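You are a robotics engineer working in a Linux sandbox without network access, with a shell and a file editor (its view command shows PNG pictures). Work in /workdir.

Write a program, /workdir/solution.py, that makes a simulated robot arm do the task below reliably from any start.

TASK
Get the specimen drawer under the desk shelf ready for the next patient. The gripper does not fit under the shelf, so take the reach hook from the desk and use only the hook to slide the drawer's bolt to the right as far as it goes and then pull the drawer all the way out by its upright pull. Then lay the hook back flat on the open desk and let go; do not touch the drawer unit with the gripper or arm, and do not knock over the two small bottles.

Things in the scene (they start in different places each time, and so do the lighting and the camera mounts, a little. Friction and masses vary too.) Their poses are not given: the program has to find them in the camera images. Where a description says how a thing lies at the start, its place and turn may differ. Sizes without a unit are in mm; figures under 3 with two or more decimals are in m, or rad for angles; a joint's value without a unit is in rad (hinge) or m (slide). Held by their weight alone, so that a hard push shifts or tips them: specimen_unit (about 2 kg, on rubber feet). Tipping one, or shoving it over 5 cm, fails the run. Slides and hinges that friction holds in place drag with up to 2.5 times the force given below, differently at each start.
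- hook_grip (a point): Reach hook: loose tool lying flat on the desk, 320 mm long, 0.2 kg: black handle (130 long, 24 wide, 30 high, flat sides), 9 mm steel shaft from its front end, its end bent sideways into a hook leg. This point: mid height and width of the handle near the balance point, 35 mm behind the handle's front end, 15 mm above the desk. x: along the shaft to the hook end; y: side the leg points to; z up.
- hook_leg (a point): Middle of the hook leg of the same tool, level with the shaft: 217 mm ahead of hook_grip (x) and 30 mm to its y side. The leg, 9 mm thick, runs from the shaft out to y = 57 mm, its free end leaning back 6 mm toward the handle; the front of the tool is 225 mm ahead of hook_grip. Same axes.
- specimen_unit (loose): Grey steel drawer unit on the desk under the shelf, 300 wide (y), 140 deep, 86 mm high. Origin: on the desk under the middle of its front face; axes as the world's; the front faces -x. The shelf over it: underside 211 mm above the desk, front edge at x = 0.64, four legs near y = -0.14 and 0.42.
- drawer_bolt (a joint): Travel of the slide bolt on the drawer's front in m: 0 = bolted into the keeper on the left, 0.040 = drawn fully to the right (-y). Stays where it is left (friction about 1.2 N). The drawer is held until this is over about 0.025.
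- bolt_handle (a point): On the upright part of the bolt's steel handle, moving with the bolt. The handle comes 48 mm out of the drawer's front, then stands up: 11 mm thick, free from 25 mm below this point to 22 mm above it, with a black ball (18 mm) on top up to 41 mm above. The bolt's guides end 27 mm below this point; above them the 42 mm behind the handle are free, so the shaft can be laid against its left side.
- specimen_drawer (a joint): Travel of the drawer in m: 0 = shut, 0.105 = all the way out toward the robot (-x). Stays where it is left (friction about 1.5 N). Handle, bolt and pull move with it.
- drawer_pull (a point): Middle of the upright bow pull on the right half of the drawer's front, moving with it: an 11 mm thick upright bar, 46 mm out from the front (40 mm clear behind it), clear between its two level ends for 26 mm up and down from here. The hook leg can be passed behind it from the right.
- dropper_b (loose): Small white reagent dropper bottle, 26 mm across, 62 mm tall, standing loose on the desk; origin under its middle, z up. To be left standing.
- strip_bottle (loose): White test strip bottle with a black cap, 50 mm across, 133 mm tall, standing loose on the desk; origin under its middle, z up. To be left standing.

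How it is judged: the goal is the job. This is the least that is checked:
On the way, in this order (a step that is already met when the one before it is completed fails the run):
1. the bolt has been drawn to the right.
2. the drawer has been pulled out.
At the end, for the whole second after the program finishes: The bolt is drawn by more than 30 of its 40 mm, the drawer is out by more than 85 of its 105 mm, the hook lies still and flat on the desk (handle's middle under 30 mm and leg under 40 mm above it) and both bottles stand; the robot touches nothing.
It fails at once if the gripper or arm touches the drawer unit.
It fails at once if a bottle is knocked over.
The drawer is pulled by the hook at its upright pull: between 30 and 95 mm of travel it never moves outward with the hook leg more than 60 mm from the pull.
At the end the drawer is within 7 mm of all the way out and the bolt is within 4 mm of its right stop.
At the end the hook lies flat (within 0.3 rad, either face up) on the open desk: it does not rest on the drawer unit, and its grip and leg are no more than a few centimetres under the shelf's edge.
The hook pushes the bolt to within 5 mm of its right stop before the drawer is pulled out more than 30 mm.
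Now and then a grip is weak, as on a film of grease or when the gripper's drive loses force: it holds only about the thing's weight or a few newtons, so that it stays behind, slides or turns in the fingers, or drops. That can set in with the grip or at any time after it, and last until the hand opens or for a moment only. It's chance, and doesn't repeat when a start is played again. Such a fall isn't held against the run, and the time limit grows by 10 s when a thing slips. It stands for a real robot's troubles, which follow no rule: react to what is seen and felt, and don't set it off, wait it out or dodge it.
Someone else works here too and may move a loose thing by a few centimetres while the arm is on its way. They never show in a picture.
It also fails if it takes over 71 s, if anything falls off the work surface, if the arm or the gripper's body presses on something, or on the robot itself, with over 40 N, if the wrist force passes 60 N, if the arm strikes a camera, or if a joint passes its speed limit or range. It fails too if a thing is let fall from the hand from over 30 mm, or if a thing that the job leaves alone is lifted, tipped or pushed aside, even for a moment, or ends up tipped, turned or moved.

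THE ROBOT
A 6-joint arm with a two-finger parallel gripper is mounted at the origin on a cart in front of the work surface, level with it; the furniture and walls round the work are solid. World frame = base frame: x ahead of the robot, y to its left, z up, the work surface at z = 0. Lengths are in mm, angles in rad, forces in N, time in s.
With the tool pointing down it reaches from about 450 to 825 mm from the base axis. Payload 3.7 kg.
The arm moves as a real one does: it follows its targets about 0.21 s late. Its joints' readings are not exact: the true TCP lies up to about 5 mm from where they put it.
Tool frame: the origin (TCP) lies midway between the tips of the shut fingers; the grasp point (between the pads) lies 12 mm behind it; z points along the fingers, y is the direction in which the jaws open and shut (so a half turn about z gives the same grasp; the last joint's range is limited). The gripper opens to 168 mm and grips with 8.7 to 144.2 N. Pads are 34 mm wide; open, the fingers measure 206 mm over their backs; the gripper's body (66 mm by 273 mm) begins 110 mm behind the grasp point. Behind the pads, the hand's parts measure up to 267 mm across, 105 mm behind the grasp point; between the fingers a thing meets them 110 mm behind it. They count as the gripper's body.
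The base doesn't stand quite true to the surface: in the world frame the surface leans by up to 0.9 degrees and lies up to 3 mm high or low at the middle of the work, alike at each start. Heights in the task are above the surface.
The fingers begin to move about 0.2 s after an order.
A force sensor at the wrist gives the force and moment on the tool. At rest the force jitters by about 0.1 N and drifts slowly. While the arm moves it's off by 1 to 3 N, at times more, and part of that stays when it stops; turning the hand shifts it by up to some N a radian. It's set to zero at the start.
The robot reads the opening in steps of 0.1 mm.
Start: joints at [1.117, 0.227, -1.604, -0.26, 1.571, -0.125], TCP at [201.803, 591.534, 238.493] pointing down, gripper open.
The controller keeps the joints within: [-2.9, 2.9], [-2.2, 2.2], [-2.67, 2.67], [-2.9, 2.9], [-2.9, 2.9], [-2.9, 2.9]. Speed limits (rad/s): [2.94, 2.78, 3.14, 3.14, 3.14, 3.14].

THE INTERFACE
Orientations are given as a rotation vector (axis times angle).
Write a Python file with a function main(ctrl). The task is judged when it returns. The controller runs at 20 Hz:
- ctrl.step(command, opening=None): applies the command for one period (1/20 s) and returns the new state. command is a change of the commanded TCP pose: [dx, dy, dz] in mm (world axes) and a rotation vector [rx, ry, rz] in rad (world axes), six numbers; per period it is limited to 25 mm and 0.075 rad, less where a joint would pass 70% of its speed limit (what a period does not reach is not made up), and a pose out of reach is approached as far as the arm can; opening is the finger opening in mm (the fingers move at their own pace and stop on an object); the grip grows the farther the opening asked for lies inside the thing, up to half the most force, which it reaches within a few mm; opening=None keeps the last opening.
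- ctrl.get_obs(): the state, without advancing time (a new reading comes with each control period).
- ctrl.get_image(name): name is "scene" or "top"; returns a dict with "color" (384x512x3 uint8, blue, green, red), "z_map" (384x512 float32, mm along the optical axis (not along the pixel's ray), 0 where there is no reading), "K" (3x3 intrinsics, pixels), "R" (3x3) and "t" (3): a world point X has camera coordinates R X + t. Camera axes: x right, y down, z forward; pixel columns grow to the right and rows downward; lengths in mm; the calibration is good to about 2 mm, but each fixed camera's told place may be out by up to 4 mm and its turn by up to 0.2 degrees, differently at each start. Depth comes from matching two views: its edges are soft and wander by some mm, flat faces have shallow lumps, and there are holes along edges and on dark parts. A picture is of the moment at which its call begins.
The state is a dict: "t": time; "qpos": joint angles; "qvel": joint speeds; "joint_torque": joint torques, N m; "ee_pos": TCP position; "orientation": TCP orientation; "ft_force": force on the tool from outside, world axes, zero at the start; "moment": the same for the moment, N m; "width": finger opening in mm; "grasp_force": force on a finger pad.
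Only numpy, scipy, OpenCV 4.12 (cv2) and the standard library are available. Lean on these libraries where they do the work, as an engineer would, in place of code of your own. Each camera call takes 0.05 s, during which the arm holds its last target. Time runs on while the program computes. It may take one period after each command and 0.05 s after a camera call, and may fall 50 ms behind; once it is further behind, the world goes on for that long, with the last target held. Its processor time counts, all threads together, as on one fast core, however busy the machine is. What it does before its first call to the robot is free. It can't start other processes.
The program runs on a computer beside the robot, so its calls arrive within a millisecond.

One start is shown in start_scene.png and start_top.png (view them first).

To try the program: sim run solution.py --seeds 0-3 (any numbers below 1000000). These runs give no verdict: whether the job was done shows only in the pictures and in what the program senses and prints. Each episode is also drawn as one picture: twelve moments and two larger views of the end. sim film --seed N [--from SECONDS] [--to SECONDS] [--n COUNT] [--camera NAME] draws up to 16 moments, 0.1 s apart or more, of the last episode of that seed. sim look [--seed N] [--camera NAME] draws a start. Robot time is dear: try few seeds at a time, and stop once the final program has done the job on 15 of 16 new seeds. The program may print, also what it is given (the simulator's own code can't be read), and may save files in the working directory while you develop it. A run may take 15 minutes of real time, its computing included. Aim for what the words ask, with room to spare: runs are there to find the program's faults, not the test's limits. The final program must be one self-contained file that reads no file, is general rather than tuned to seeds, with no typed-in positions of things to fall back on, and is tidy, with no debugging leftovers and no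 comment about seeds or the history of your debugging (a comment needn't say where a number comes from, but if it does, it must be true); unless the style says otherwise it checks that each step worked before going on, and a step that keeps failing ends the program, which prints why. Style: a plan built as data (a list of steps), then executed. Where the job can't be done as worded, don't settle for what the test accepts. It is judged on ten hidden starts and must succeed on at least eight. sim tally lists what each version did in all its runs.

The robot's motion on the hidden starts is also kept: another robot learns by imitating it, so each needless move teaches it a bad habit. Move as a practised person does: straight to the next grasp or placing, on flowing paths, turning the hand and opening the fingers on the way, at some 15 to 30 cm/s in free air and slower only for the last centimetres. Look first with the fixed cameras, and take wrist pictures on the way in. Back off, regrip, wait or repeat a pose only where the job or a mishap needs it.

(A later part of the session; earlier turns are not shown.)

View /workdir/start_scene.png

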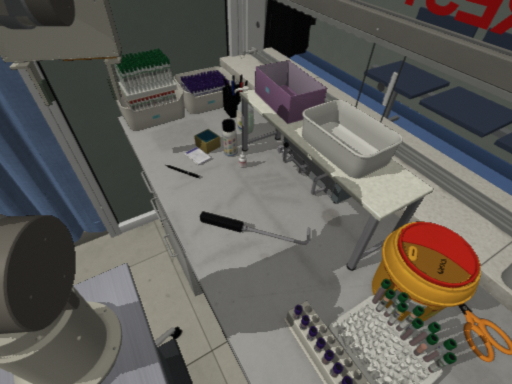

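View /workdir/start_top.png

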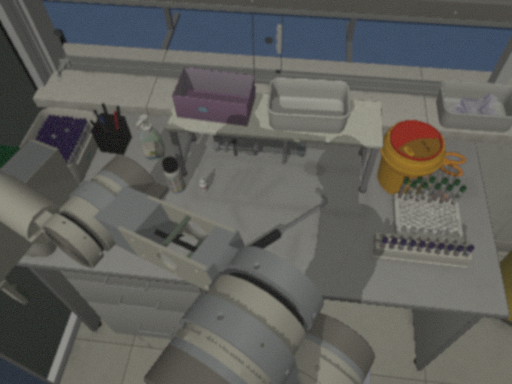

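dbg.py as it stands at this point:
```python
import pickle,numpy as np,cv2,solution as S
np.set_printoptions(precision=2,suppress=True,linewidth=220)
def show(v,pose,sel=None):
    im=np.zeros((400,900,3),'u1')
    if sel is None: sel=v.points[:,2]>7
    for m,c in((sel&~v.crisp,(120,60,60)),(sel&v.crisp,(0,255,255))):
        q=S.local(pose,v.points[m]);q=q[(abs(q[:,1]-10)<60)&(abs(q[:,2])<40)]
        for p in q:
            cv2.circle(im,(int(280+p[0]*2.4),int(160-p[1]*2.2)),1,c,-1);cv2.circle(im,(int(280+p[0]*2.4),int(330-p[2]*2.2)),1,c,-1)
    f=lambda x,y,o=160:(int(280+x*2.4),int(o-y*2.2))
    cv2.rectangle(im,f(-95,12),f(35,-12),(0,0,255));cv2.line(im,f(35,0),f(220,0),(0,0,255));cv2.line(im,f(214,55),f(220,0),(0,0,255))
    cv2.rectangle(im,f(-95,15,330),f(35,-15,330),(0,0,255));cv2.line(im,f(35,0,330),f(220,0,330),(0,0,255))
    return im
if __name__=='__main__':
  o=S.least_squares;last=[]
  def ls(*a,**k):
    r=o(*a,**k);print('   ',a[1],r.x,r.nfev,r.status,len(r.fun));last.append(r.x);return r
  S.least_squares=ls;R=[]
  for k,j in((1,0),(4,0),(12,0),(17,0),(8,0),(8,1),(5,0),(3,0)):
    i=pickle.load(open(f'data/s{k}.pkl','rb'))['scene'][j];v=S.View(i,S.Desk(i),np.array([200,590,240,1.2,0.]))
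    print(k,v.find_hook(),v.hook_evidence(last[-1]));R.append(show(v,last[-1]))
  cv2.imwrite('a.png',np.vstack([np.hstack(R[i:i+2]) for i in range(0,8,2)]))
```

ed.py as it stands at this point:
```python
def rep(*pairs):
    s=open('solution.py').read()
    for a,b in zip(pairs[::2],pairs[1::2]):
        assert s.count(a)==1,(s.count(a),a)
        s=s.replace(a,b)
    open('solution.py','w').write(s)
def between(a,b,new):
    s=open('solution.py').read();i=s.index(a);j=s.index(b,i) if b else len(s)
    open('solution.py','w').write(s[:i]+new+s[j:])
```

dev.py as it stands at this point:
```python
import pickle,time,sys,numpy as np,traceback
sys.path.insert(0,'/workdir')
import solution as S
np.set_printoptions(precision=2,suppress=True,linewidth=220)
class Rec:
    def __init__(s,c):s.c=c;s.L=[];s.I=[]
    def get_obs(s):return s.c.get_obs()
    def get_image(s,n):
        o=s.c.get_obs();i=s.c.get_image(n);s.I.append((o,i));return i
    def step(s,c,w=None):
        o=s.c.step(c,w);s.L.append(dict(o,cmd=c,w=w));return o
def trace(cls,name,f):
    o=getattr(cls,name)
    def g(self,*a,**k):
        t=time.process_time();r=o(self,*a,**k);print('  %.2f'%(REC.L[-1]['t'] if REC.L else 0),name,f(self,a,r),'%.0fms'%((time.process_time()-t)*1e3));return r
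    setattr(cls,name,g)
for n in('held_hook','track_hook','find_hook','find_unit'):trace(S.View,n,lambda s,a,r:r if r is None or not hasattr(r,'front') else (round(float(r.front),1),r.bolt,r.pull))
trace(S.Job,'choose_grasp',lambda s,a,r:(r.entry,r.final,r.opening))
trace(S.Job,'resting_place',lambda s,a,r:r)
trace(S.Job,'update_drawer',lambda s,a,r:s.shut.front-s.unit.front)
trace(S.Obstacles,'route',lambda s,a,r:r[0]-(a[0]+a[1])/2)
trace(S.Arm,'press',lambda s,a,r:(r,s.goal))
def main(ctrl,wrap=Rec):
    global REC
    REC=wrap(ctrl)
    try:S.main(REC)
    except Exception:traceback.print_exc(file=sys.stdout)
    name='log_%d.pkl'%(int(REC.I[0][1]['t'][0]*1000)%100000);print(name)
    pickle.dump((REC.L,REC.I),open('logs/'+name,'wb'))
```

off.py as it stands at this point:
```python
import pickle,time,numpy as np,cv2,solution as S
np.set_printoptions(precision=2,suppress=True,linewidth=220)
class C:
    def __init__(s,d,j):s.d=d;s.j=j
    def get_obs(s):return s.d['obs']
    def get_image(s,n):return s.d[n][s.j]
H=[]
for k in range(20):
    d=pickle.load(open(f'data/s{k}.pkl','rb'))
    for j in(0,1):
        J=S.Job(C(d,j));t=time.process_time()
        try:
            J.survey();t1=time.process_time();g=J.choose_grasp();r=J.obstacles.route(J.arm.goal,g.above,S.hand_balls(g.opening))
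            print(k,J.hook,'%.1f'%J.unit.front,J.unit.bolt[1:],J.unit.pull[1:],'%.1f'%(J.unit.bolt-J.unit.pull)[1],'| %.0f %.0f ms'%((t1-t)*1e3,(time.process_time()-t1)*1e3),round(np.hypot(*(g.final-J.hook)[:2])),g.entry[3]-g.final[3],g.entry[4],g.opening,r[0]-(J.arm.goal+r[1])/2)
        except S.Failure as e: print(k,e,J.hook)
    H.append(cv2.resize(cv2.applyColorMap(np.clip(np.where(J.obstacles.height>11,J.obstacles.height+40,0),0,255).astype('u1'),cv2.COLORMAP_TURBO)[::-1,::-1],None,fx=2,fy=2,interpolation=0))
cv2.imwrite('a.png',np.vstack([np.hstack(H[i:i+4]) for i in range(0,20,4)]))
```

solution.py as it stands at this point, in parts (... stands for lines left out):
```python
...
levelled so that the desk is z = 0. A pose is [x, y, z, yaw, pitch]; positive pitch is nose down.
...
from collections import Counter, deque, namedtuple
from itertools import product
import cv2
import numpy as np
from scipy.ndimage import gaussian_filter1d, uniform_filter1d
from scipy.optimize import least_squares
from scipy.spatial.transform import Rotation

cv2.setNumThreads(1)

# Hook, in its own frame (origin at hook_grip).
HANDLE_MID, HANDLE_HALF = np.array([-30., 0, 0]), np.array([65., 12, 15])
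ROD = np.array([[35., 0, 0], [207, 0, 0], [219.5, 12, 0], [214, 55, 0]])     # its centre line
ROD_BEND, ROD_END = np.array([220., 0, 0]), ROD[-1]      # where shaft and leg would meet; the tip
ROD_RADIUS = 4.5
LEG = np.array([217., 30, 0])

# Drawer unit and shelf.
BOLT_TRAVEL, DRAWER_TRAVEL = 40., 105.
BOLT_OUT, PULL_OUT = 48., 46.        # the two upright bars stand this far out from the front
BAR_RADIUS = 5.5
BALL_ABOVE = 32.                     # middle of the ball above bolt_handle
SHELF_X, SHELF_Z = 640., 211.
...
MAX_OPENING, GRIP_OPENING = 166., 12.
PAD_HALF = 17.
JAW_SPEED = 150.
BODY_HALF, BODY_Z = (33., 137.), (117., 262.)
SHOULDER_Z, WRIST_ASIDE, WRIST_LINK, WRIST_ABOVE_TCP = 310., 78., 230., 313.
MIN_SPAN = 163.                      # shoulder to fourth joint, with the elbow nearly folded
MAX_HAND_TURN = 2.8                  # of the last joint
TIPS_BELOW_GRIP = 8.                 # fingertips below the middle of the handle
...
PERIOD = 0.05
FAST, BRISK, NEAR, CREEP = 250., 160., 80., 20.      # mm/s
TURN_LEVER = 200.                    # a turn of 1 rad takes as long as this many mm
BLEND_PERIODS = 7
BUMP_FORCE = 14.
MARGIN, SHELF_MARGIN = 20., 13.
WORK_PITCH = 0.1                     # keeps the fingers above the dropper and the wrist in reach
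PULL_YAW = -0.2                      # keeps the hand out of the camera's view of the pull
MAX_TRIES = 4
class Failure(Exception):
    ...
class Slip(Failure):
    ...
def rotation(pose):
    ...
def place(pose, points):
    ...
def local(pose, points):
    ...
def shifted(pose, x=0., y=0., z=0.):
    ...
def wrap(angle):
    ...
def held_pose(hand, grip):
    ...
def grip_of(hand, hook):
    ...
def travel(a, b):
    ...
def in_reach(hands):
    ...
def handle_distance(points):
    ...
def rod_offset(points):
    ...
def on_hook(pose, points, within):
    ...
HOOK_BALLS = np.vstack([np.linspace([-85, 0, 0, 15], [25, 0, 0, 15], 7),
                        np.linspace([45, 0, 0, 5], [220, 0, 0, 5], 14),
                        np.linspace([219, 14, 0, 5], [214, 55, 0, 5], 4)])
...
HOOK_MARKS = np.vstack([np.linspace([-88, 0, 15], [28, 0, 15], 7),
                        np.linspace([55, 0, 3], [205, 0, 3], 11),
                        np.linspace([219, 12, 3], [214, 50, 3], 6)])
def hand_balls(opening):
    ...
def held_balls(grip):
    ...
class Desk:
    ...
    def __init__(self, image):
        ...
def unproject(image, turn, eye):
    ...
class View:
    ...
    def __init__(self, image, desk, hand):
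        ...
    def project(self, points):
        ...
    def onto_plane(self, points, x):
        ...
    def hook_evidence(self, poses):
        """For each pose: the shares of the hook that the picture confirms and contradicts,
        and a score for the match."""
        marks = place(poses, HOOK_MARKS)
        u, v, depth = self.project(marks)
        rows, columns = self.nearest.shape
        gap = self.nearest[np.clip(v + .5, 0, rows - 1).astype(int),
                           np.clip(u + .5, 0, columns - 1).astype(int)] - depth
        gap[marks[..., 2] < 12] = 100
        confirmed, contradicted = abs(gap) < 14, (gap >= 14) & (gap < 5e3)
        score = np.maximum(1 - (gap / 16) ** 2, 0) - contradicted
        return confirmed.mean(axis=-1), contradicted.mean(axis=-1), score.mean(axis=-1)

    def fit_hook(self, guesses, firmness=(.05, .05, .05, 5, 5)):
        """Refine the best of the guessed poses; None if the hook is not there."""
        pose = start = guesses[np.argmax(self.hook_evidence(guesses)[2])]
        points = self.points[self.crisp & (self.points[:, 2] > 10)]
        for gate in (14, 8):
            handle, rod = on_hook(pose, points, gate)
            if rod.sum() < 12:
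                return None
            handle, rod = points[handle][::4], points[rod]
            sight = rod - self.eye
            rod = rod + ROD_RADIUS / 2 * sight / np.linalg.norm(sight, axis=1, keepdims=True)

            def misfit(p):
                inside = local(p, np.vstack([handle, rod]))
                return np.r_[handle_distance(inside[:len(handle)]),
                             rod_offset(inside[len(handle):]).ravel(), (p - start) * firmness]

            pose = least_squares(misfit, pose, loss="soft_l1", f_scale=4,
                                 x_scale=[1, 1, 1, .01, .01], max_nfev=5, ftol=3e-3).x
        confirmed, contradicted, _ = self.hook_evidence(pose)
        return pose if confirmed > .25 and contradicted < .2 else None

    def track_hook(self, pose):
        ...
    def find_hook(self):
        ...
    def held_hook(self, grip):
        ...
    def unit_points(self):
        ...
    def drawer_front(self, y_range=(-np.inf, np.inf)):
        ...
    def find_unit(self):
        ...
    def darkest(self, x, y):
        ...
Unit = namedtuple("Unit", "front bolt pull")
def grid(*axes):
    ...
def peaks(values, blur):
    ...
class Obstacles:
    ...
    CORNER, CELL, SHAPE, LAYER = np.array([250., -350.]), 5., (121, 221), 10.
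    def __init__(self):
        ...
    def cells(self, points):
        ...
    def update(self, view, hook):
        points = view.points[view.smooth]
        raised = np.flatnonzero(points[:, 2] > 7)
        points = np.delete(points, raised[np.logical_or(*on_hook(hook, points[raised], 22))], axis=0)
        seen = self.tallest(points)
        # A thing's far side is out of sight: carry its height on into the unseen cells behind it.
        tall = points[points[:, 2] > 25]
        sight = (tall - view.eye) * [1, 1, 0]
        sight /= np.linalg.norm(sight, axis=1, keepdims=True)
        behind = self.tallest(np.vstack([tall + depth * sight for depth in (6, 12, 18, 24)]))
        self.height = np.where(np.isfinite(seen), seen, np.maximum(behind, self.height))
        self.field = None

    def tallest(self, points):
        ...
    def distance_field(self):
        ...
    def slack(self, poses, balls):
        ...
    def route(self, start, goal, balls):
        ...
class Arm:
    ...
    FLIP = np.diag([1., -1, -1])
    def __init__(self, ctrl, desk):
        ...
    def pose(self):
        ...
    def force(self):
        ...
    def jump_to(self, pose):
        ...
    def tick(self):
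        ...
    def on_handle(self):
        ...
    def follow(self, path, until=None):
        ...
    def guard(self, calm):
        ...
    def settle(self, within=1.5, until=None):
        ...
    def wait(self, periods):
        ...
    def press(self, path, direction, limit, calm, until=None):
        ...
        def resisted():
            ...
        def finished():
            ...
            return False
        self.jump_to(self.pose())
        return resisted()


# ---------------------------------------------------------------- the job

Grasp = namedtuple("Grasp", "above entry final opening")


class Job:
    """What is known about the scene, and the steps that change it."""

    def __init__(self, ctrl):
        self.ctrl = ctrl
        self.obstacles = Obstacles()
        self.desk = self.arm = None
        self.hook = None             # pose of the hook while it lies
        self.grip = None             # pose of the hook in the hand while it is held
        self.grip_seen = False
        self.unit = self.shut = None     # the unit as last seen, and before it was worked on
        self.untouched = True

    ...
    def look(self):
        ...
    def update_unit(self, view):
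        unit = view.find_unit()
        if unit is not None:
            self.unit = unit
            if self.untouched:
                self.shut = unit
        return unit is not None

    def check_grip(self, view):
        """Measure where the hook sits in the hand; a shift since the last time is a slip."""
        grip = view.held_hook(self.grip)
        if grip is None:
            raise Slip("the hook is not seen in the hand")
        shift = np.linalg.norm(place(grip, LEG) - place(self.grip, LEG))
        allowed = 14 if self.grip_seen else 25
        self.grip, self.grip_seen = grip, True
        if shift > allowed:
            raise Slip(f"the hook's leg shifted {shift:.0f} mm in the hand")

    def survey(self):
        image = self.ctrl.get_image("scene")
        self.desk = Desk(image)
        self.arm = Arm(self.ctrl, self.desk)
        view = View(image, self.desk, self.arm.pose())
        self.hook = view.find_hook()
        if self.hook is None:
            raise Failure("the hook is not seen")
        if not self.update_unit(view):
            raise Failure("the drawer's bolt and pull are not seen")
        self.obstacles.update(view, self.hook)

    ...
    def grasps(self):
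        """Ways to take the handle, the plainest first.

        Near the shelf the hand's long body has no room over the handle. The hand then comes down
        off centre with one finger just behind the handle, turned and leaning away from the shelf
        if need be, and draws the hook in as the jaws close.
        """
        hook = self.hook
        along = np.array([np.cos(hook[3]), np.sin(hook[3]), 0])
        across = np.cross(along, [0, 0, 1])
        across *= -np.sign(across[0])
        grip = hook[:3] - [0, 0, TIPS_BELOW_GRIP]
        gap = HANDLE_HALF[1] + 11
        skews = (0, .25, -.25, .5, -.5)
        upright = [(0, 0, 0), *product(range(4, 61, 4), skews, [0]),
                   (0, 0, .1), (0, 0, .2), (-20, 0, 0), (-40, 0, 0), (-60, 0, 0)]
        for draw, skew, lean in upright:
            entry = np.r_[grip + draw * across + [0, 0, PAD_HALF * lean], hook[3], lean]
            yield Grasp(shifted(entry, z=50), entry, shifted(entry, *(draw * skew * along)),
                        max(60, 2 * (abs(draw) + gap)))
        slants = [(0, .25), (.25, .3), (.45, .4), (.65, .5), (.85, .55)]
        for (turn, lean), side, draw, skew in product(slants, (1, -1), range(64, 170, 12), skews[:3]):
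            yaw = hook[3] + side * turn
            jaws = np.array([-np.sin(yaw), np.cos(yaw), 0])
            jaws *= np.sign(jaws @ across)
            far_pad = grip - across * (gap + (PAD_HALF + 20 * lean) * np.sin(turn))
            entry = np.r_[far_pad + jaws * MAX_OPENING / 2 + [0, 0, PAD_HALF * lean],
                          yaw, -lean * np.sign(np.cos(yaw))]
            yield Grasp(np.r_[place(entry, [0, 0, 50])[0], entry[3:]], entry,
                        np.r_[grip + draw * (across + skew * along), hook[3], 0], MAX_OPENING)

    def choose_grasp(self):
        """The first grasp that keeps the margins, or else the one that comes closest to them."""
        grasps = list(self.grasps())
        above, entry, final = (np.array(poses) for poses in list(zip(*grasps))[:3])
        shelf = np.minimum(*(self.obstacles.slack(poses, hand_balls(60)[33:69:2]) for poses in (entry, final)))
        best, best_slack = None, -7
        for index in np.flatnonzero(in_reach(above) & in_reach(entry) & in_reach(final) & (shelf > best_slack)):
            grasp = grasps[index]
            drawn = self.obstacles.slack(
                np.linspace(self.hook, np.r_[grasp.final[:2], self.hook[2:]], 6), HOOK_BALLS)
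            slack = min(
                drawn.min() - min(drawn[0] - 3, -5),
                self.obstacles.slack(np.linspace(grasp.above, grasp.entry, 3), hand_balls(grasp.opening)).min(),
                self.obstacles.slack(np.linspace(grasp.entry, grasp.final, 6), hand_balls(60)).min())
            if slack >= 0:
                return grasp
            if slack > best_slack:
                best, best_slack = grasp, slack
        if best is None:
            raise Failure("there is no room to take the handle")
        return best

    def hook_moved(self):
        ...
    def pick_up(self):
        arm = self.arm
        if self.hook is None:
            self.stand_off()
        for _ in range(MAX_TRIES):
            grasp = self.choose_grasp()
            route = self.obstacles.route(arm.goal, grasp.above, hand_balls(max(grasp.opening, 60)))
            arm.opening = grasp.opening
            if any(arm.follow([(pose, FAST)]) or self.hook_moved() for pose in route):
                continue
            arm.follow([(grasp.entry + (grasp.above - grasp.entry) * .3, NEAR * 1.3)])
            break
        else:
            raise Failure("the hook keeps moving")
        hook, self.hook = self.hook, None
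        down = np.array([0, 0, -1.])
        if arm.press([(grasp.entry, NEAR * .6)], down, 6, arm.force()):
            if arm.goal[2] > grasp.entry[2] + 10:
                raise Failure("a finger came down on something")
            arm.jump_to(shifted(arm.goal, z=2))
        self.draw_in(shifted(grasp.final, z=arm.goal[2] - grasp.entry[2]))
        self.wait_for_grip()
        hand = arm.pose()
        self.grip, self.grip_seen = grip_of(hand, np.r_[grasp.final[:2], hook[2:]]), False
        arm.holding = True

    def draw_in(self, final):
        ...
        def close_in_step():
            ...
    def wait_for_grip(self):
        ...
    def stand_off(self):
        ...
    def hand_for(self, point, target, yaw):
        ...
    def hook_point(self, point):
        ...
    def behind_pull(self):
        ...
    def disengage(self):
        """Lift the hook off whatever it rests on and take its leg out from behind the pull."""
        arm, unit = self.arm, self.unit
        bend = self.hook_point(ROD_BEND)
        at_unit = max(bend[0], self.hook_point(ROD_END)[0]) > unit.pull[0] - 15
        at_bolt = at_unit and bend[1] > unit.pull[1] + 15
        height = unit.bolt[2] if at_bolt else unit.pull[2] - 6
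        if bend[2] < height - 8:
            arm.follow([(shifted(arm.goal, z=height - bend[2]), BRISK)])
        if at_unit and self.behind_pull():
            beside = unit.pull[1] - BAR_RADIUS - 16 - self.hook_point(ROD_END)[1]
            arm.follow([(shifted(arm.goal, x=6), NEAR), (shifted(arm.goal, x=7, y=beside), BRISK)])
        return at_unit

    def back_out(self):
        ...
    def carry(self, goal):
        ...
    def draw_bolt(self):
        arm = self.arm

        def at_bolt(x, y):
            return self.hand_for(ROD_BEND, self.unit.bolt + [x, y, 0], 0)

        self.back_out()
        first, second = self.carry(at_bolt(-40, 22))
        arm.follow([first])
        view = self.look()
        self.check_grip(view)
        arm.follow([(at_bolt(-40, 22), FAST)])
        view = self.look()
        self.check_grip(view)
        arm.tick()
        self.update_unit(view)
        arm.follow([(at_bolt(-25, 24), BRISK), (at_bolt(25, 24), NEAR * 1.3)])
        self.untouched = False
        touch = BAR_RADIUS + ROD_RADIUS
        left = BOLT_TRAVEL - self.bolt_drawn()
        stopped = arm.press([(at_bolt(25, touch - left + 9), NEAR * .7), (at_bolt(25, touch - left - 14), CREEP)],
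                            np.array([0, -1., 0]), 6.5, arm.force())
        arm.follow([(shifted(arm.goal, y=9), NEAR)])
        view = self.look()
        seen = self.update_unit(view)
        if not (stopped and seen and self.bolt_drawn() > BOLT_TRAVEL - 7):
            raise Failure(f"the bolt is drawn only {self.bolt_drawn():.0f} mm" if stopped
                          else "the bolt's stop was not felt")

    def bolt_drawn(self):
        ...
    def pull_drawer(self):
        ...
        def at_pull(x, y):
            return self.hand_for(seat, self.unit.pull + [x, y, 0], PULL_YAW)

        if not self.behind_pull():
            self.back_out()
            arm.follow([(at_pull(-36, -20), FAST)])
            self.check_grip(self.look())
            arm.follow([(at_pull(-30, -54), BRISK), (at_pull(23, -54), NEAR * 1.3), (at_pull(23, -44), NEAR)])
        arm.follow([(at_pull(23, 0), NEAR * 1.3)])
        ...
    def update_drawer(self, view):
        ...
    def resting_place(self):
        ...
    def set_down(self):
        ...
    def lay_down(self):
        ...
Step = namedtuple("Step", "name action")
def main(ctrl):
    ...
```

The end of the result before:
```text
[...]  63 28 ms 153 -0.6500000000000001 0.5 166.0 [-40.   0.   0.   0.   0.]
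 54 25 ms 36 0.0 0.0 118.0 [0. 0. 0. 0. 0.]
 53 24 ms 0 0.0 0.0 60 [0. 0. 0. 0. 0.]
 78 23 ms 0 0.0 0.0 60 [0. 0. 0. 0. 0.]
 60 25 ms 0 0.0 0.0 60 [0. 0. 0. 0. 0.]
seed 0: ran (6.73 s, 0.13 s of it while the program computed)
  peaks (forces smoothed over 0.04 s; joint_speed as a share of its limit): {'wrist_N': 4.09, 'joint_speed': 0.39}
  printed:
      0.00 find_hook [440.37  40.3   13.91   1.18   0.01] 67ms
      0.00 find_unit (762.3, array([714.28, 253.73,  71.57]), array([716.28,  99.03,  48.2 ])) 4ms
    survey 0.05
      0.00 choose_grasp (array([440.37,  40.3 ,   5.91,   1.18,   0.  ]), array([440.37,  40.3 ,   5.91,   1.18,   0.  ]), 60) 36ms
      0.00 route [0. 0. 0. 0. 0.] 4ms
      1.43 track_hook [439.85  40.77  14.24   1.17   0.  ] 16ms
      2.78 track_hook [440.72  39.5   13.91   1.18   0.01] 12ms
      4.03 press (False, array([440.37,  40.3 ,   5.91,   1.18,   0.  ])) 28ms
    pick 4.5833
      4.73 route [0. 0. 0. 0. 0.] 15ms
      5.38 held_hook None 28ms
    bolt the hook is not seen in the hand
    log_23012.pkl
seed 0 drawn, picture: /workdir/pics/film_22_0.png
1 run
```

```bash
cd /workdir; cat > d2.py <<'E'
from dbg import *
import sys
class C:
    def __init__(s,o):s.o=o
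    def get_obs(s):return s.o
def views(name):
    L,I=pickle.load(open(f'logs/log_{name}.pkl','rb'));D=S.Desk(I[0][1])
    return L,I,[S.View(i,D,S.Arm(C(o),D).pose()) for o,i in I]
if __name__=='__main__':
    L,I,V=views(sys.argv[1]);v=V[-1];print(v.hand)
    for l in L[75::2]:print(round(l['t'],2),l['ee_pos'],l['ft_force'],l['moment'],l['width'],l['grasp_force'])
    h=S.held_pose(v.hand,np.array([0,0,8,0,0.]))
    a=show(v,h);u,w,d=v.project(S.place(h,S.HOOK_MARKS));print(v.nearest[(w+.5).astype(int),(u+.5).astype(int)]-d)
    i=I[-1][1];z=cv2.applyColorMap(np.clip(v.cloud[...,2]*3+20,0,255).astype('u1'),cv2.COLORMAP_TURBO);z[i['z_map']==0]=0
    cv2.imwrite('a.png',np.vstack([cv2.resize(a,None,fx=2,fy=2),np.hstack([cv2.resize(x[120:300,150:375],None,fx=4,fy=4,interpolation=0) for x in(i['color'],z)])]))
E
python3 d2.py 23012
```

View /workdir/a.png

```text
[443.93  92.9   47.17   0.92   0.02]
4.08 [440.94  39.94  10.12] [-0.05  0.    0.05] [-0.06 -0.03  0.  ] 60.006 0.0
4.18 [441.    40.1    9.96] [ 0.05  0.   -0.  ] [-0.05 -0.05 -0.01] 60.006 0.0
4.28 [440.86  40.27   9.71] [ 0.16  0.14 -0.1 ] [-0.04 -0.05 -0.  ] 56.647999999999996 0.0
4.38 [440.7   40.36   9.46] [-0.12  0.13 -0.16] [-0.06 -0.04  0.  ] 43.07 0.0
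4.48 [440.59  40.4    9.29] [ 0.04  0.16 -0.18] [-0.06 -0.04  0.  ] 27.740000000000002 0.0
4.58 [440.65  40.4    9.3 ] [-0.47 -0.12  2.47] [-0.11  0.08  0.02] 23.798 71.79278254508972
4.68 [440.65  40.4    9.3 ] [-1.26 -0.3   3.1 ] [-0.13  0.26  0.02] 23.798 71.79206371307373
4.78 [439.72  40.5    9.37] [ 0.25 -0.22 -2.79] [-0.   -0.17  0.  ] 23.798 71.78898096084595
4.88 [437.72  40.99  11.89] [-0.45 -0.96 -3.96] [-0.08  0.01  0.01] 23.798 71.7873215675354
4.98 [438.58  43.54  19.84] [ 0.7  -1.06 -2.59] [-0.13 -0.08  0.01] 23.798 71.78756833076477
5.08 [440.37  49.66  30.07] [ 0.01 -1.48 -3.47] [-0.17 -0.07  0.01] 23.798 71.78645968437195
5.18 [442.35  60.54  39.72] [ 0.03 -2.86 -2.46] [-0.14 -0.09  0.01] 23.798 71.78387761116028
5.28 [443.77  75.46  46.6 ] [ 1.   -1.23 -2.26] [-0.04 -0.12  0.01] 23.798 71.78348779678345
5.38 [444.38  92.15  51.1 ] [-0.06  0.19 -2.63] [ 0.03 -0.13  0.  ] 23.798 71.78202867507935
[  -2.26   -6.57   -0.89   -1.4    -6.19   -7.38  -19.67  -75.9   -97.33 -172.22 -191.86 -209.3  -227.59 -243.35 -262.47 -277.85 -296.06 -313.22 -326.52 -326.61 -326.73 -324.51 -322.92 -320.77]
```

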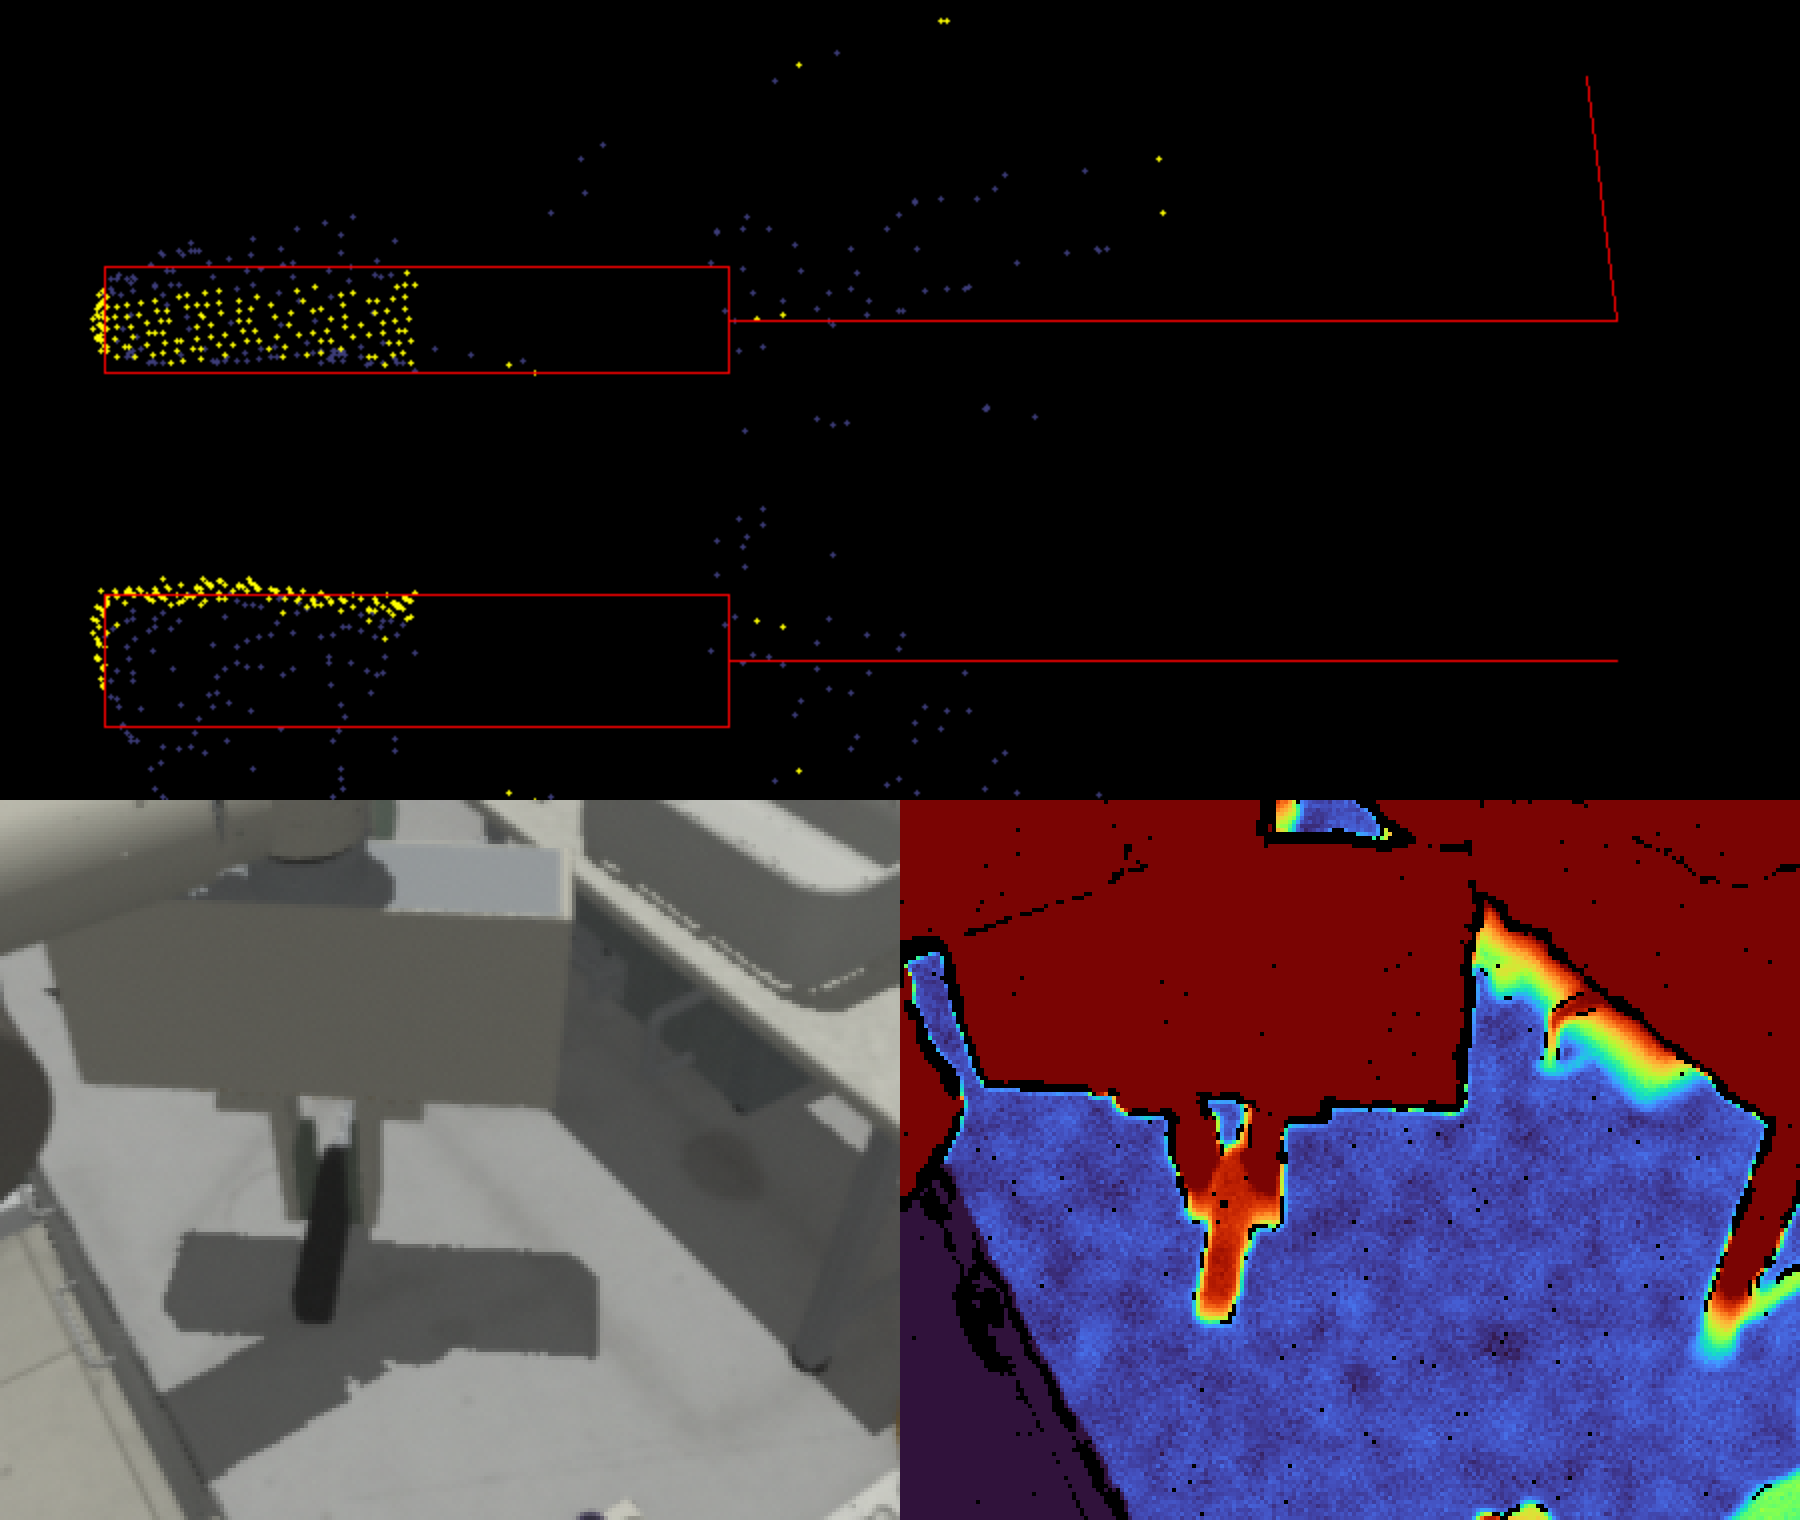

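```bash
cd /workdir; python3 - <<'E'
from ed import *
rep('if rod.sum() < 12:','if rod.sum() + handle.sum() / 4 < 15:',
'confirmed > .25 and','confirmed > .15 and',
'''        first, second = self.carry(at_bolt(-40, 22))
        arm.follow([first])
        view = self.look()
        self.check_grip(view)
        arm.follow([(at_bolt(-40, 22), FAST)])
''','''        first, second = self.carry(at_bolt(-42, 24))
        arm.follow([first])
        self.check_grip(self.look())
        arm.follow([second, (at_bolt(0, 24), NEAR * 1.3)])
''','(at_bolt(-25, 24), BRISK), ','',
'''            arm.follow([(at_pull(-36, -20), FAST)])
            self.check_grip(self.look())
            arm.follow([(at_pull(-30, -54), BRISK), (at_pull(23, -54), NEAR * 1.3), (at_pull(23, -44), NEAR)])
''','''            arm.follow([(at_pull(-38, -30), FAST), (at_pull(-30, -56), BRISK), (at_pull(0, -56), NEAR * 1.3)])
            self.check_grip(self.look())
            arm.follow([(at_pull(23, -56), NEAR * 1.3), (at_pull(23, -44), NEAR)])
''',
'''        at_bolt = at_unit and bend[1] > unit.pull[1] + 15
        height = unit.bolt[2] if at_bolt else unit.pull[2] - 6
        if bend[2] < height - 8:''','''        at_bolt = at_unit and bend[1] > unit.pull[1] + 15
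        height = unit.bolt[2] if at_bolt else unit.pull[2] - 10
        if bend[2] < height - 8:''')
E
cat > g2.py <<'E'
exec(open('g.py').read().split('for k in')[0])
J=S.Job(C(pickle.load(open(f'data/s11.pkl','rb')),0));J.survey()
for g in J.grasps():
    d=np.linalg.norm((g.entry-J.hook)[:2])
    if 50<d<62 and g.entry[4]==0:print(g.final,J.obstacles.slack(np.linspace(g.above,g.entry,3),S.hand_balls(g.opening)).round(),J.obstacles.slack(np.linspace(g.entry,g.final,4),S.hand_balls(60)).round(),J.obstacles.slack(np.linspace(J.hook,np.r_[g.final[:2],J.hook[2:]],4),S.HOOK_BALLS).round())
E
python3 g2.py; sim run dev.py --seeds 0
```

```text
[ 482.88 -108.06    6.06    1.95    0.  ] [ 5. -0. -3.] [-5. -5. -5. -5.] [ 25.  13.  -6. -24.]
[478.04 -96.     6.06   1.95   0.  ] [ 5. -0. -3.] [-5. -0.  4.  4.] [ 25.  12.  -6. -21.]
[ 487.73 -120.13    6.06    1.95    0.  ] [ 5. -0. -3.] [ -5. -10. -16. -16.] [ 25.  12.  -6. -24.]
[473.2  -83.94   6.06   1.95   0.  ] [ 5. -0. -3.] [-5.  4.  9. 14.] [ 25.   9.  -6. -24.]
[ 492.57 -132.19    6.06    1.95    0.  ] [ 5. -0. -3.] [ -5. -16. -21. -26.] [ 25.   9.  -6. -21.]
[ 479.17 -109.55    6.06    1.95    0.  ] [8. 3. 1.] [-6. -6. -6. -6.] [ 25.   9.  -9. -28.]
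[473.96 -96.56   6.06   1.95   0.  ] [8. 3. 1.] [-6. -1. -0.  5.] [ 25.   8.  -7. -25.]
[ 484.39 -122.55    6.06    1.95    0.  ] [8. 3. 1.] [ -6. -10. -15. -20.] [ 25.  11.  -7. -28.]
[468.74 -83.57   6.06   1.95   0.  ] [8. 3. 1.] [-6. -0. 10. 19.] [ 25.   9.  -9. -25.]
[ 489.61 -135.54    6.06    1.95    0.  ] [8. 3. 1.] [ -6. -15. -26. -31.] [ 25.   8. -10. -28.]
[ 475.46 -111.04    6.06    1.95    0.  ] [10.  3.  2.] [-10. -10. -10. -10.] [ 25.   7. -13. -30.]
[469.87 -97.12   6.06   1.95   0.  ] [10.  3.  2.] [-10.  -5.  -0.   6.] [ 25.   8. -10. -30.]
[ 481.05 -124.96    6.06    1.95    0.  ] [10.  3.  2.] [-10. -16. -16. -20.] [ 25.   8. -13. -30.]
[464.28 -83.2    6.06   1.95   0.  ] [10.  3.  2.] [-10.  -0.  11.  22.] [ 25.   9. -10. -30.]
[ 486.64 -138.88    6.06    1.95    0.  ] [10.  3.  2.] [-10. -16. -24. -26.] [ 25.   8. -10. -30.]
[586.82 -66.33   6.06   1.95   0.  ] [-99. -95. -70.] [-70. -70. -70. -70.] [ 25.  27.   6. -15.]
seed 0: ran (7.77 s, 0.07 s of it while the program computed)
  peaks (forces smoothed over 0.04 s; joint_speed as a share of its limit): {'wrist_N': 4.0, 'joint_speed': 0.4}
  printed:
      0.00 find_hook [440.37  40.3   13.91   1.18   0.01] 60ms
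      0.00 find_unit (762.3, array([714.28, 253.73,  71.57]), array([716.28,  99.03,  48.2 ])) 4ms
    survey 0.05
      0.00 choose_grasp (array([440.37,  40.3 ,   5.91,   1.18,   0.  ]), array([440.37,  40.3 ,   5.91,   1.18,   0.  ]), 60) 32ms
      0.00 route [0. 0. 0. 0. 0.] 0ms
      1.37 track_hook [440.69  40.71  14.17   1.18   0.  ] 8ms
      2.72 track_hook [439.71  39.06  14.55   1.18   0.01] 8ms
      3.97 press (False, array([440.37,  40.3 ,   5.91,   1.18,   0.  ])) 30ms
    pick 4.5167
      4.67 route [0. 0. 0. 0. 0.] 16ms
      5.32 held_hook [-1.35  4.22  9.03  0.   -0.03] 12ms
      6.42 held_hook [2.22 0.28 4.8  0.   0.03] 24ms
    bolt the hook's leg shifted 18 mm in the hand
    log_23012.pkl
seed 0 drawn, picture: /workdir/pics/film_23_0.png
1 run
```

```bash
cd /workdir; python3 d2.py 23012 | tail -1; python3 - <<'E'
import pickle,numpy as np
L,I=pickle.load(open('logs/log_23012.pkl','rb'))
E
```

View /workdir/a.png

```text
[  -0.84   -2.57   -0.82    0.28  -33.15  -51.1   -47.78 -187.59 -185.85 -193.3  -206.99 -196.47   27.82   14.54   16.91   20.56   12.04   12.9    25.99   17.25   17.31   16.23   16.16  117.07]
```

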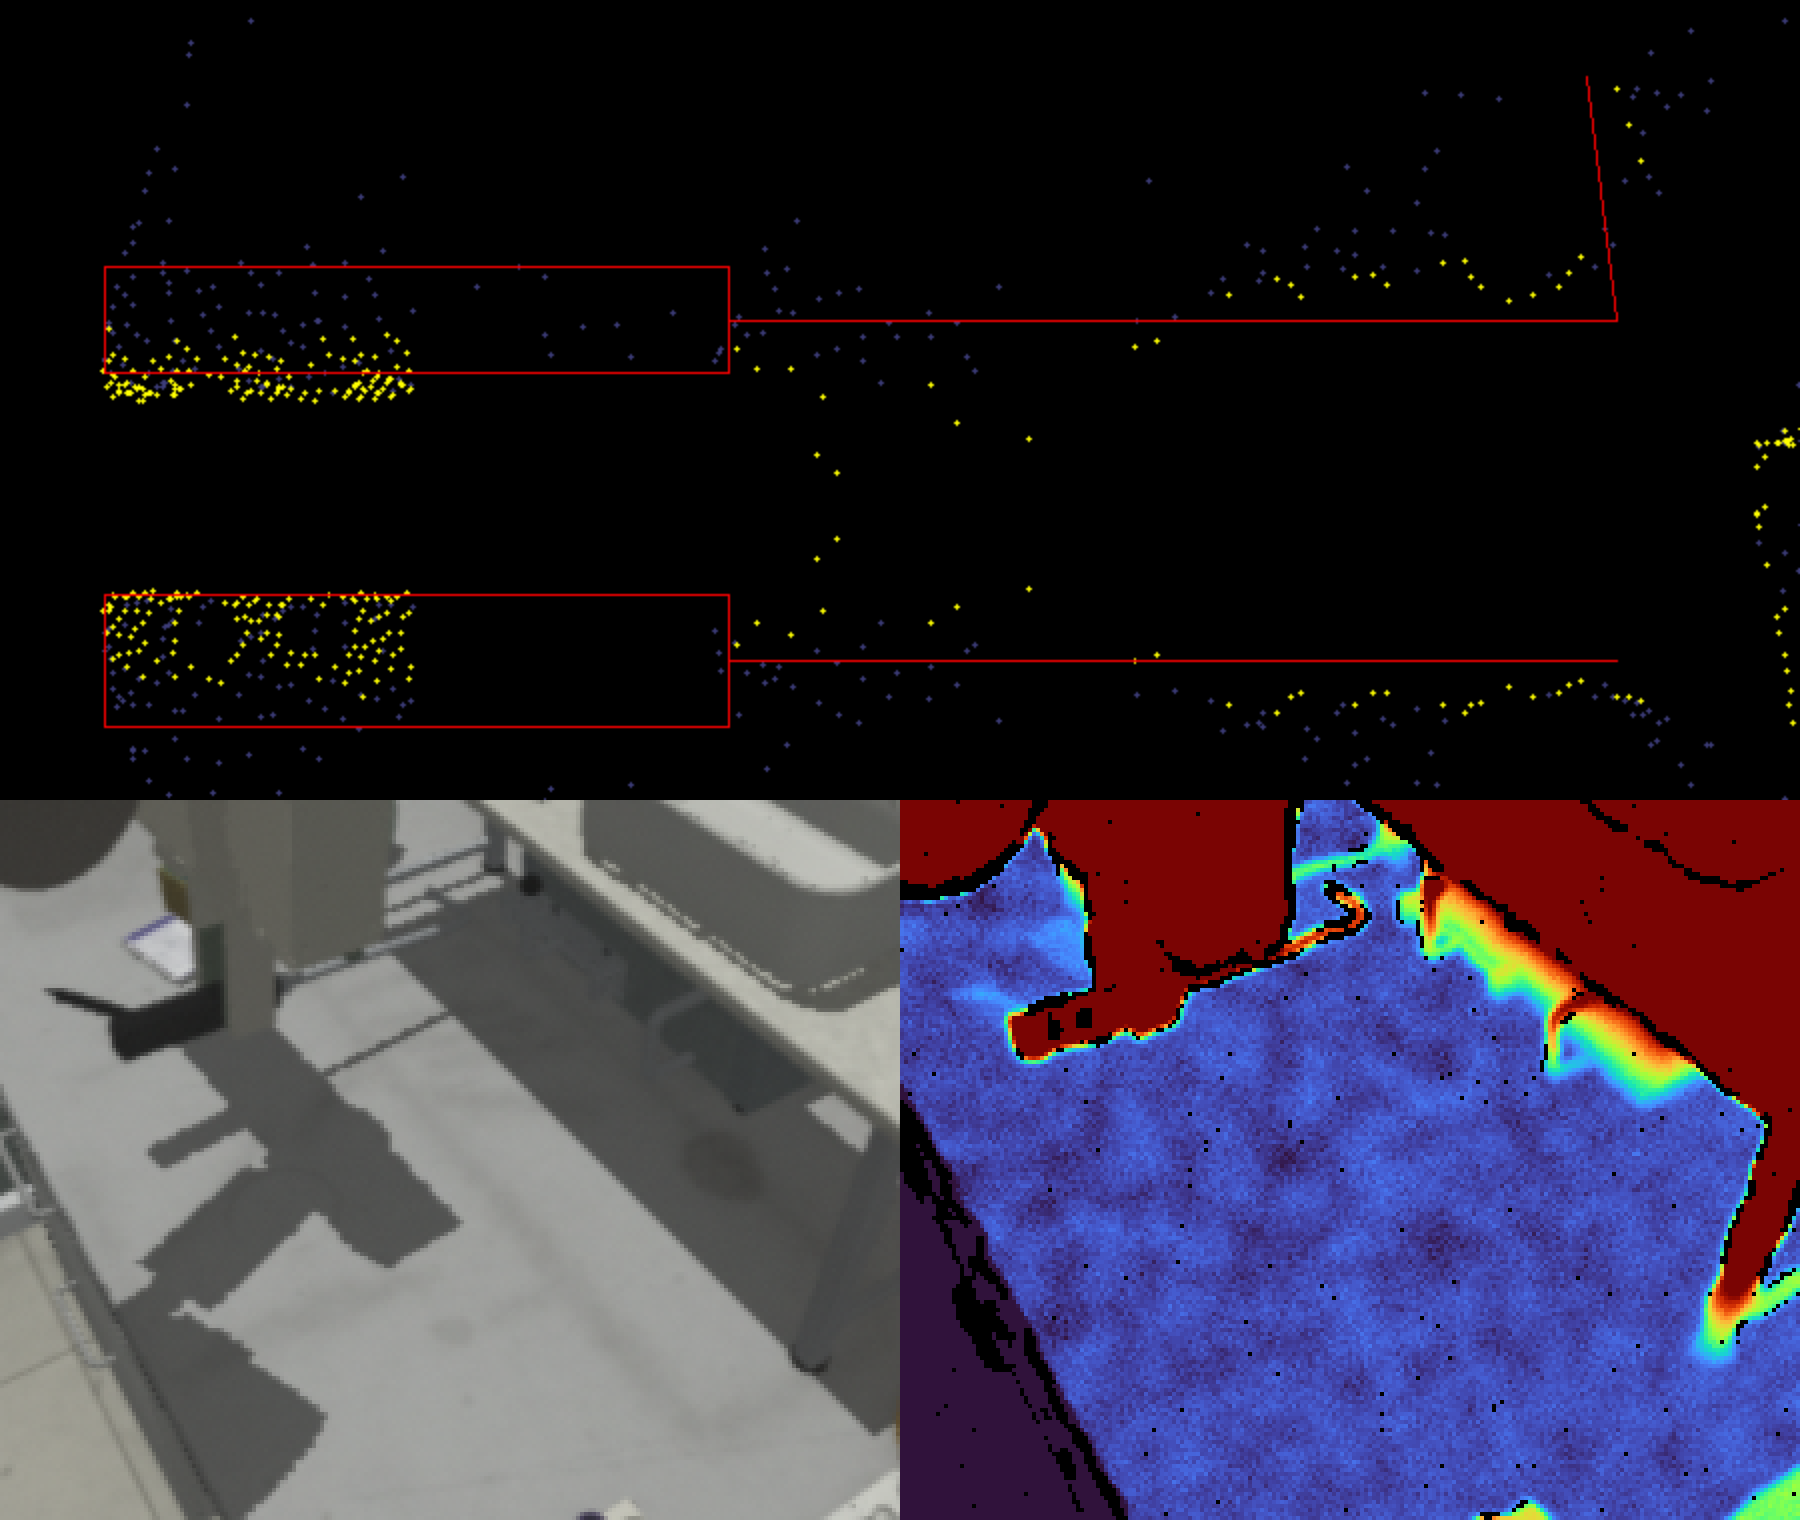

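```bash
cd /workdir; python3 - <<'E'
from ed import *
rep('ROD_RADIUS = 4.5\n','ROD_RADIUS = 4.5\nROD_BLEND = 0.16                     # share of the way to the desk by which the thin rod reads too deep\n',
'''        u, v, depth = self.project(marks)
''','''        u, v, depth = self.project(marks)
        depth *= 1 + ROD_BLEND * (HOOK_MARKS[:, 0] > ROD[0, 0]) * marks[..., 2] / (self.eye[2] - marks[..., 2])
''',
'''        for gate in (14, 8):
            handle, rod = on_hook(pose, points, gate)
            if rod.sum() + handle.sum() / 4 < 15:
                return None
            handle, rod = points[handle][::4], points[rod]
            sight = rod - self.eye
            rod = rod + ROD_RADIUS / 2 * sight / np.linalg.norm(sight, axis=1, keepdims=True)
''','''        points = points[np.logical_or(*on_hook(pose, points, 40))]
        sight = points - self.eye
        sight /= np.linalg.norm(sight, axis=1, keepdims=True)
        too_deep = ROD_BLEND / (1 - ROD_BLEND) * points[:, 2:] / -sight[:, 2:]
        centres = points + sight * (ROD_RADIUS - too_deep)
        for gate in (14, 9):
            handle = points[on_hook(pose, points, gate)[0]][::4]
            rod = centres[on_hook(pose, centres, gate)[1]]
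            if len(rod) + len(handle) < 15:
                return None
''','(6, 12, 18, 24)','(6, 12, 18)',
'"above entry final opening"','"above entry final opening drawn"',
'np.linspace(self.hook, np.r_[grasp.final[:2], self.hook[2:]], 6), HOOK_BALLS)','np.linspace(self.hook, grasp.drawn, 6), HOOK_BALLS)',
'min(drawn[0] - 3, -5)','min(drawn[0] - 3, -8)',
'grip_of(hand, np.r_[grasp.final[:2], hook[2:]])','grip_of(hand, grasp.drawn)',
'hook, self.hook = self.hook, None','self.hook = None',
'''                        np.r_[grip + draw * (across + skew * along), hook[3], 0], MAX_OPENING)''',
'''                        np.r_[grip + drag, hook[3], 0], MAX_OPENING, shifted(hook, *drag))''',
'''            yield Grasp(np.r_[place(entry''','''            drag = draw * (across + skew * along)
            yield Grasp(np.r_[place(entry''')
between('        upright = [','        slants = [','''        draws = [(0, 0), *product(range(4, 61, 4), skews), (-20, 0), (-40, 0), (-60, 0)]
        for (ahead, lean), (draw, skew) in product(((0, 0), (12, 0), (12, .18)), draws):
            entry = np.r_[grip + ahead * along + draw * across + [0, 0, PAD_HALF * lean], hook[3], lean]
            slide = draw * skew * along
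            yield Grasp(shifted(entry, z=50), entry, shifted(entry, *slide),
                        max(60, 2 * (abs(draw) + gap)), shifted(hook, *(draw * across + slide)))
''')
between('    def check_grip','    def survey','''    def check_grip(self, view, shaft_in_view=True):
        """Measure where the hook sits in the hand; a shift since the last time is a slip."""
        grip = view.held_hook(self.grip)
        if grip is None:
            raise Slip("the hook is not seen in the hand")
        shift = np.linalg.norm(place(grip, LEG) - place(self.grip, LEG))
        slipped = shift > (14 if self.grip_seen and shaft_in_view else 30)
        if slipped or shaft_in_view:
            self.grip, self.grip_seen = grip, True
        if slipped:
            raise Slip(f"the hook's leg shifted {shift:.0f} mm in the hand")

''')
rep('''        arm.follow([first])
        self.check_grip(self.look())''','''        arm.follow([first])
        self.check_grip(self.look(), shaft_in_view=False)''')
E
OMP_NUM_THREADS=1 python3 off.py | sed 's/\] [0-9.]* \[.*|/] /'| awk 'NR%2';sim run dev.py --seeds 0
```

```text
0 [491.63 102.2   15.75   1.06   0.01]  85 30 ms 4 0.0 0.0 60 [0. 0. 0. 0. 0.]
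1 [440.01  39.37  14.22   1.18   0.  ]  71 37 ms 0 0.0 0.0 60 [0. 0. 0. 0. 0.]
2 [462.41  56.61  15.     0.84   0.  ]  62 28 ms 0 0.0 0.0 60 [0. 0. 0. 0. 0.]
3 [424.79  38.36  13.88   0.37   0.  ]  62 27 ms 0 0.0 0.0 60 [0. 0. 0. 0. 0.]
4 [519.27  30.31  15.52   2.13   0.01]  73 30 ms 32 0.0 0.0 110.0 [0. 0. 0. 0. 0.]
5 [515.02 105.06  13.51   2.17  -0.01]  59 33 ms 24 0.0 0.0 94.0 [0. 0. 0. 0. 0.]
6 [551.74  15.55  14.38   1.65   0.  ]  61 58 ms 76 0.25 0.3 166.0 [0. 0. 0. 0. 0.]
7 [539.11  80.32  13.93   2.16   0.  ]  61 30 ms 56 0.0 0.0 158.0 [0. 0. 0. 0. 0.]
8 [508.    36.32  15.22   1.12   0.  ]  73 33 ms 24 0.0 0.0 94.0 [0. 0. 0. 0. 0.]
9 [505.06  74.31  15.48   1.66   0.01]  55 31 ms 20 0.0 0.0 86.0 [0. 0. 0. 0. 0.]
10 [541.52 -30.4   14.66   1.39  -0.01]  59 32 ms 60 0.0 0.0 166.0 [0. 0. 0. 0. 0.]
11 [531.07 -89.3   14.35   1.95   0.  ]  50 49 ms 38 0.0 0.18 118.0 [0. 0. 0. 0. 0.]
12 [434.7   45.31  14.48   0.71  -0.  ]  78 31 ms 0 0.0 0.0 60 [0. 0. 0. 0. 0.]
13 [426.17  32.17  14.9    0.91   0.  ]  85 48 ms 0 0.0 0.0 60 [0. 0. 0. 0. 0.]
14 [535.61  99.09  14.63   2.15   0.01]  104 49 ms 52 0.0 0.0 150.0 [0. 0. 0. 0. 0.]
15 [600.17 129.95  14.68  -1.88   0.  ]  90 50 ms 153 -0.6500000000000001 0.5 166.0 [-40.   0.   0.   0.   0.]
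16 [520.85  58.49  14.73   1.97   0.01]  89 52 ms 36 0.0 0.0 118.0 [0. 0. 0. 0. 0.]
17 [441.91 124.69  14.38   1.7    0.  ]  85 42 ms 0 0.0 0.0 60 [0. 0. 0. 0. 0.]
18 [451.28   9.16  14.77   1.24   0.  ]  79 28 ms 0 0.0 0.0 60 [0. 0. 0. 0. 0.]
19 [473.61 -15.44  14.33   1.63   0.  ]  55 30 ms 0 0.0 0.0 60 [0. 0. 0. 0. 0.]
seed 0: ran (18.13 s, 0.08 s of it while the program computed)
  peaks (forces smoothed over 0.04 s; joint_speed as a share of its limit): {'wrist_N': 58.24, 'joint_speed': 0.4}
  printed:
      0.00 find_hook [440.01  39.37  14.22   1.18   0.  ] 40ms
      0.00 find_unit (762.3, array([714.28, 253.73,  71.57]), array([716.28,  99.03,  48.2 ])) 0ms
    survey 0.05
      0.00 choose_grasp (array([440.01,  39.37,   6.22,   1.18,   0.  ]), array([440.01,  39.37,   6.22,   1.18,   0.  ]), 60) 28ms
      0.00 route [0. 0. 0. 0. 0.] 4ms
      1.38 track_hook [439.03  39.69  14.1    1.18   0.  ] 20ms
      2.73 track_hook [440.04  37.65  14.82   1.18   0.01] 8ms
      3.98 press (False, array([440.01,  39.37,   6.22,   1.18,   0.  ])) 27ms
    pick 4.5333
      4.68 route [0. 0. 0. 0. 0.] 12ms
      5.33 held_hook [-1.02  4.5  10.86  0.   -0.05] 8ms
      6.43 held_hook [-2.68 -3.41  5.62  0.   -0.01] 12ms
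      6.53 find_unit (763.4, array([715.39, 255.19,  70.33]), array([717.39,  99.67,  47.76])) 3ms
      8.43 press (np.True_, array([523.51, 228.68,  85.51,   0.  ,   0.1 ])) 54ms
      8.53 find_unit (762.7, array([714.71, 217.71,  70.28]), array([716.71,  97.7 ,  48.25])) 0ms
    bolt 8.5333
      9.93 held_hook [-1.83 -2.69  6.72  0.   -0.  ] 8ms
      14.13 press (np.True_, array([394.3 , 116.54,  63.17,  -0.2 ,   0.1 ])) 107ms
      14.13 update_drawer 115.6145 12ms
    pull 14.1333
      14.53 resting_place [410.    60.     8.27  -0.7    0.  ] 19ms
      14.53 route [-15.   0.   0.   0.   0.] 4ms
      16.03 press (np.True_, array([411.48,  60.04,   6.2 ,  -0.7 ,   0.  ])) 33ms
    lay bumped into something
    log_23012.pkl
seed 0 drawn, picture: /workdir/pics/film_24_0.png
1 run
```

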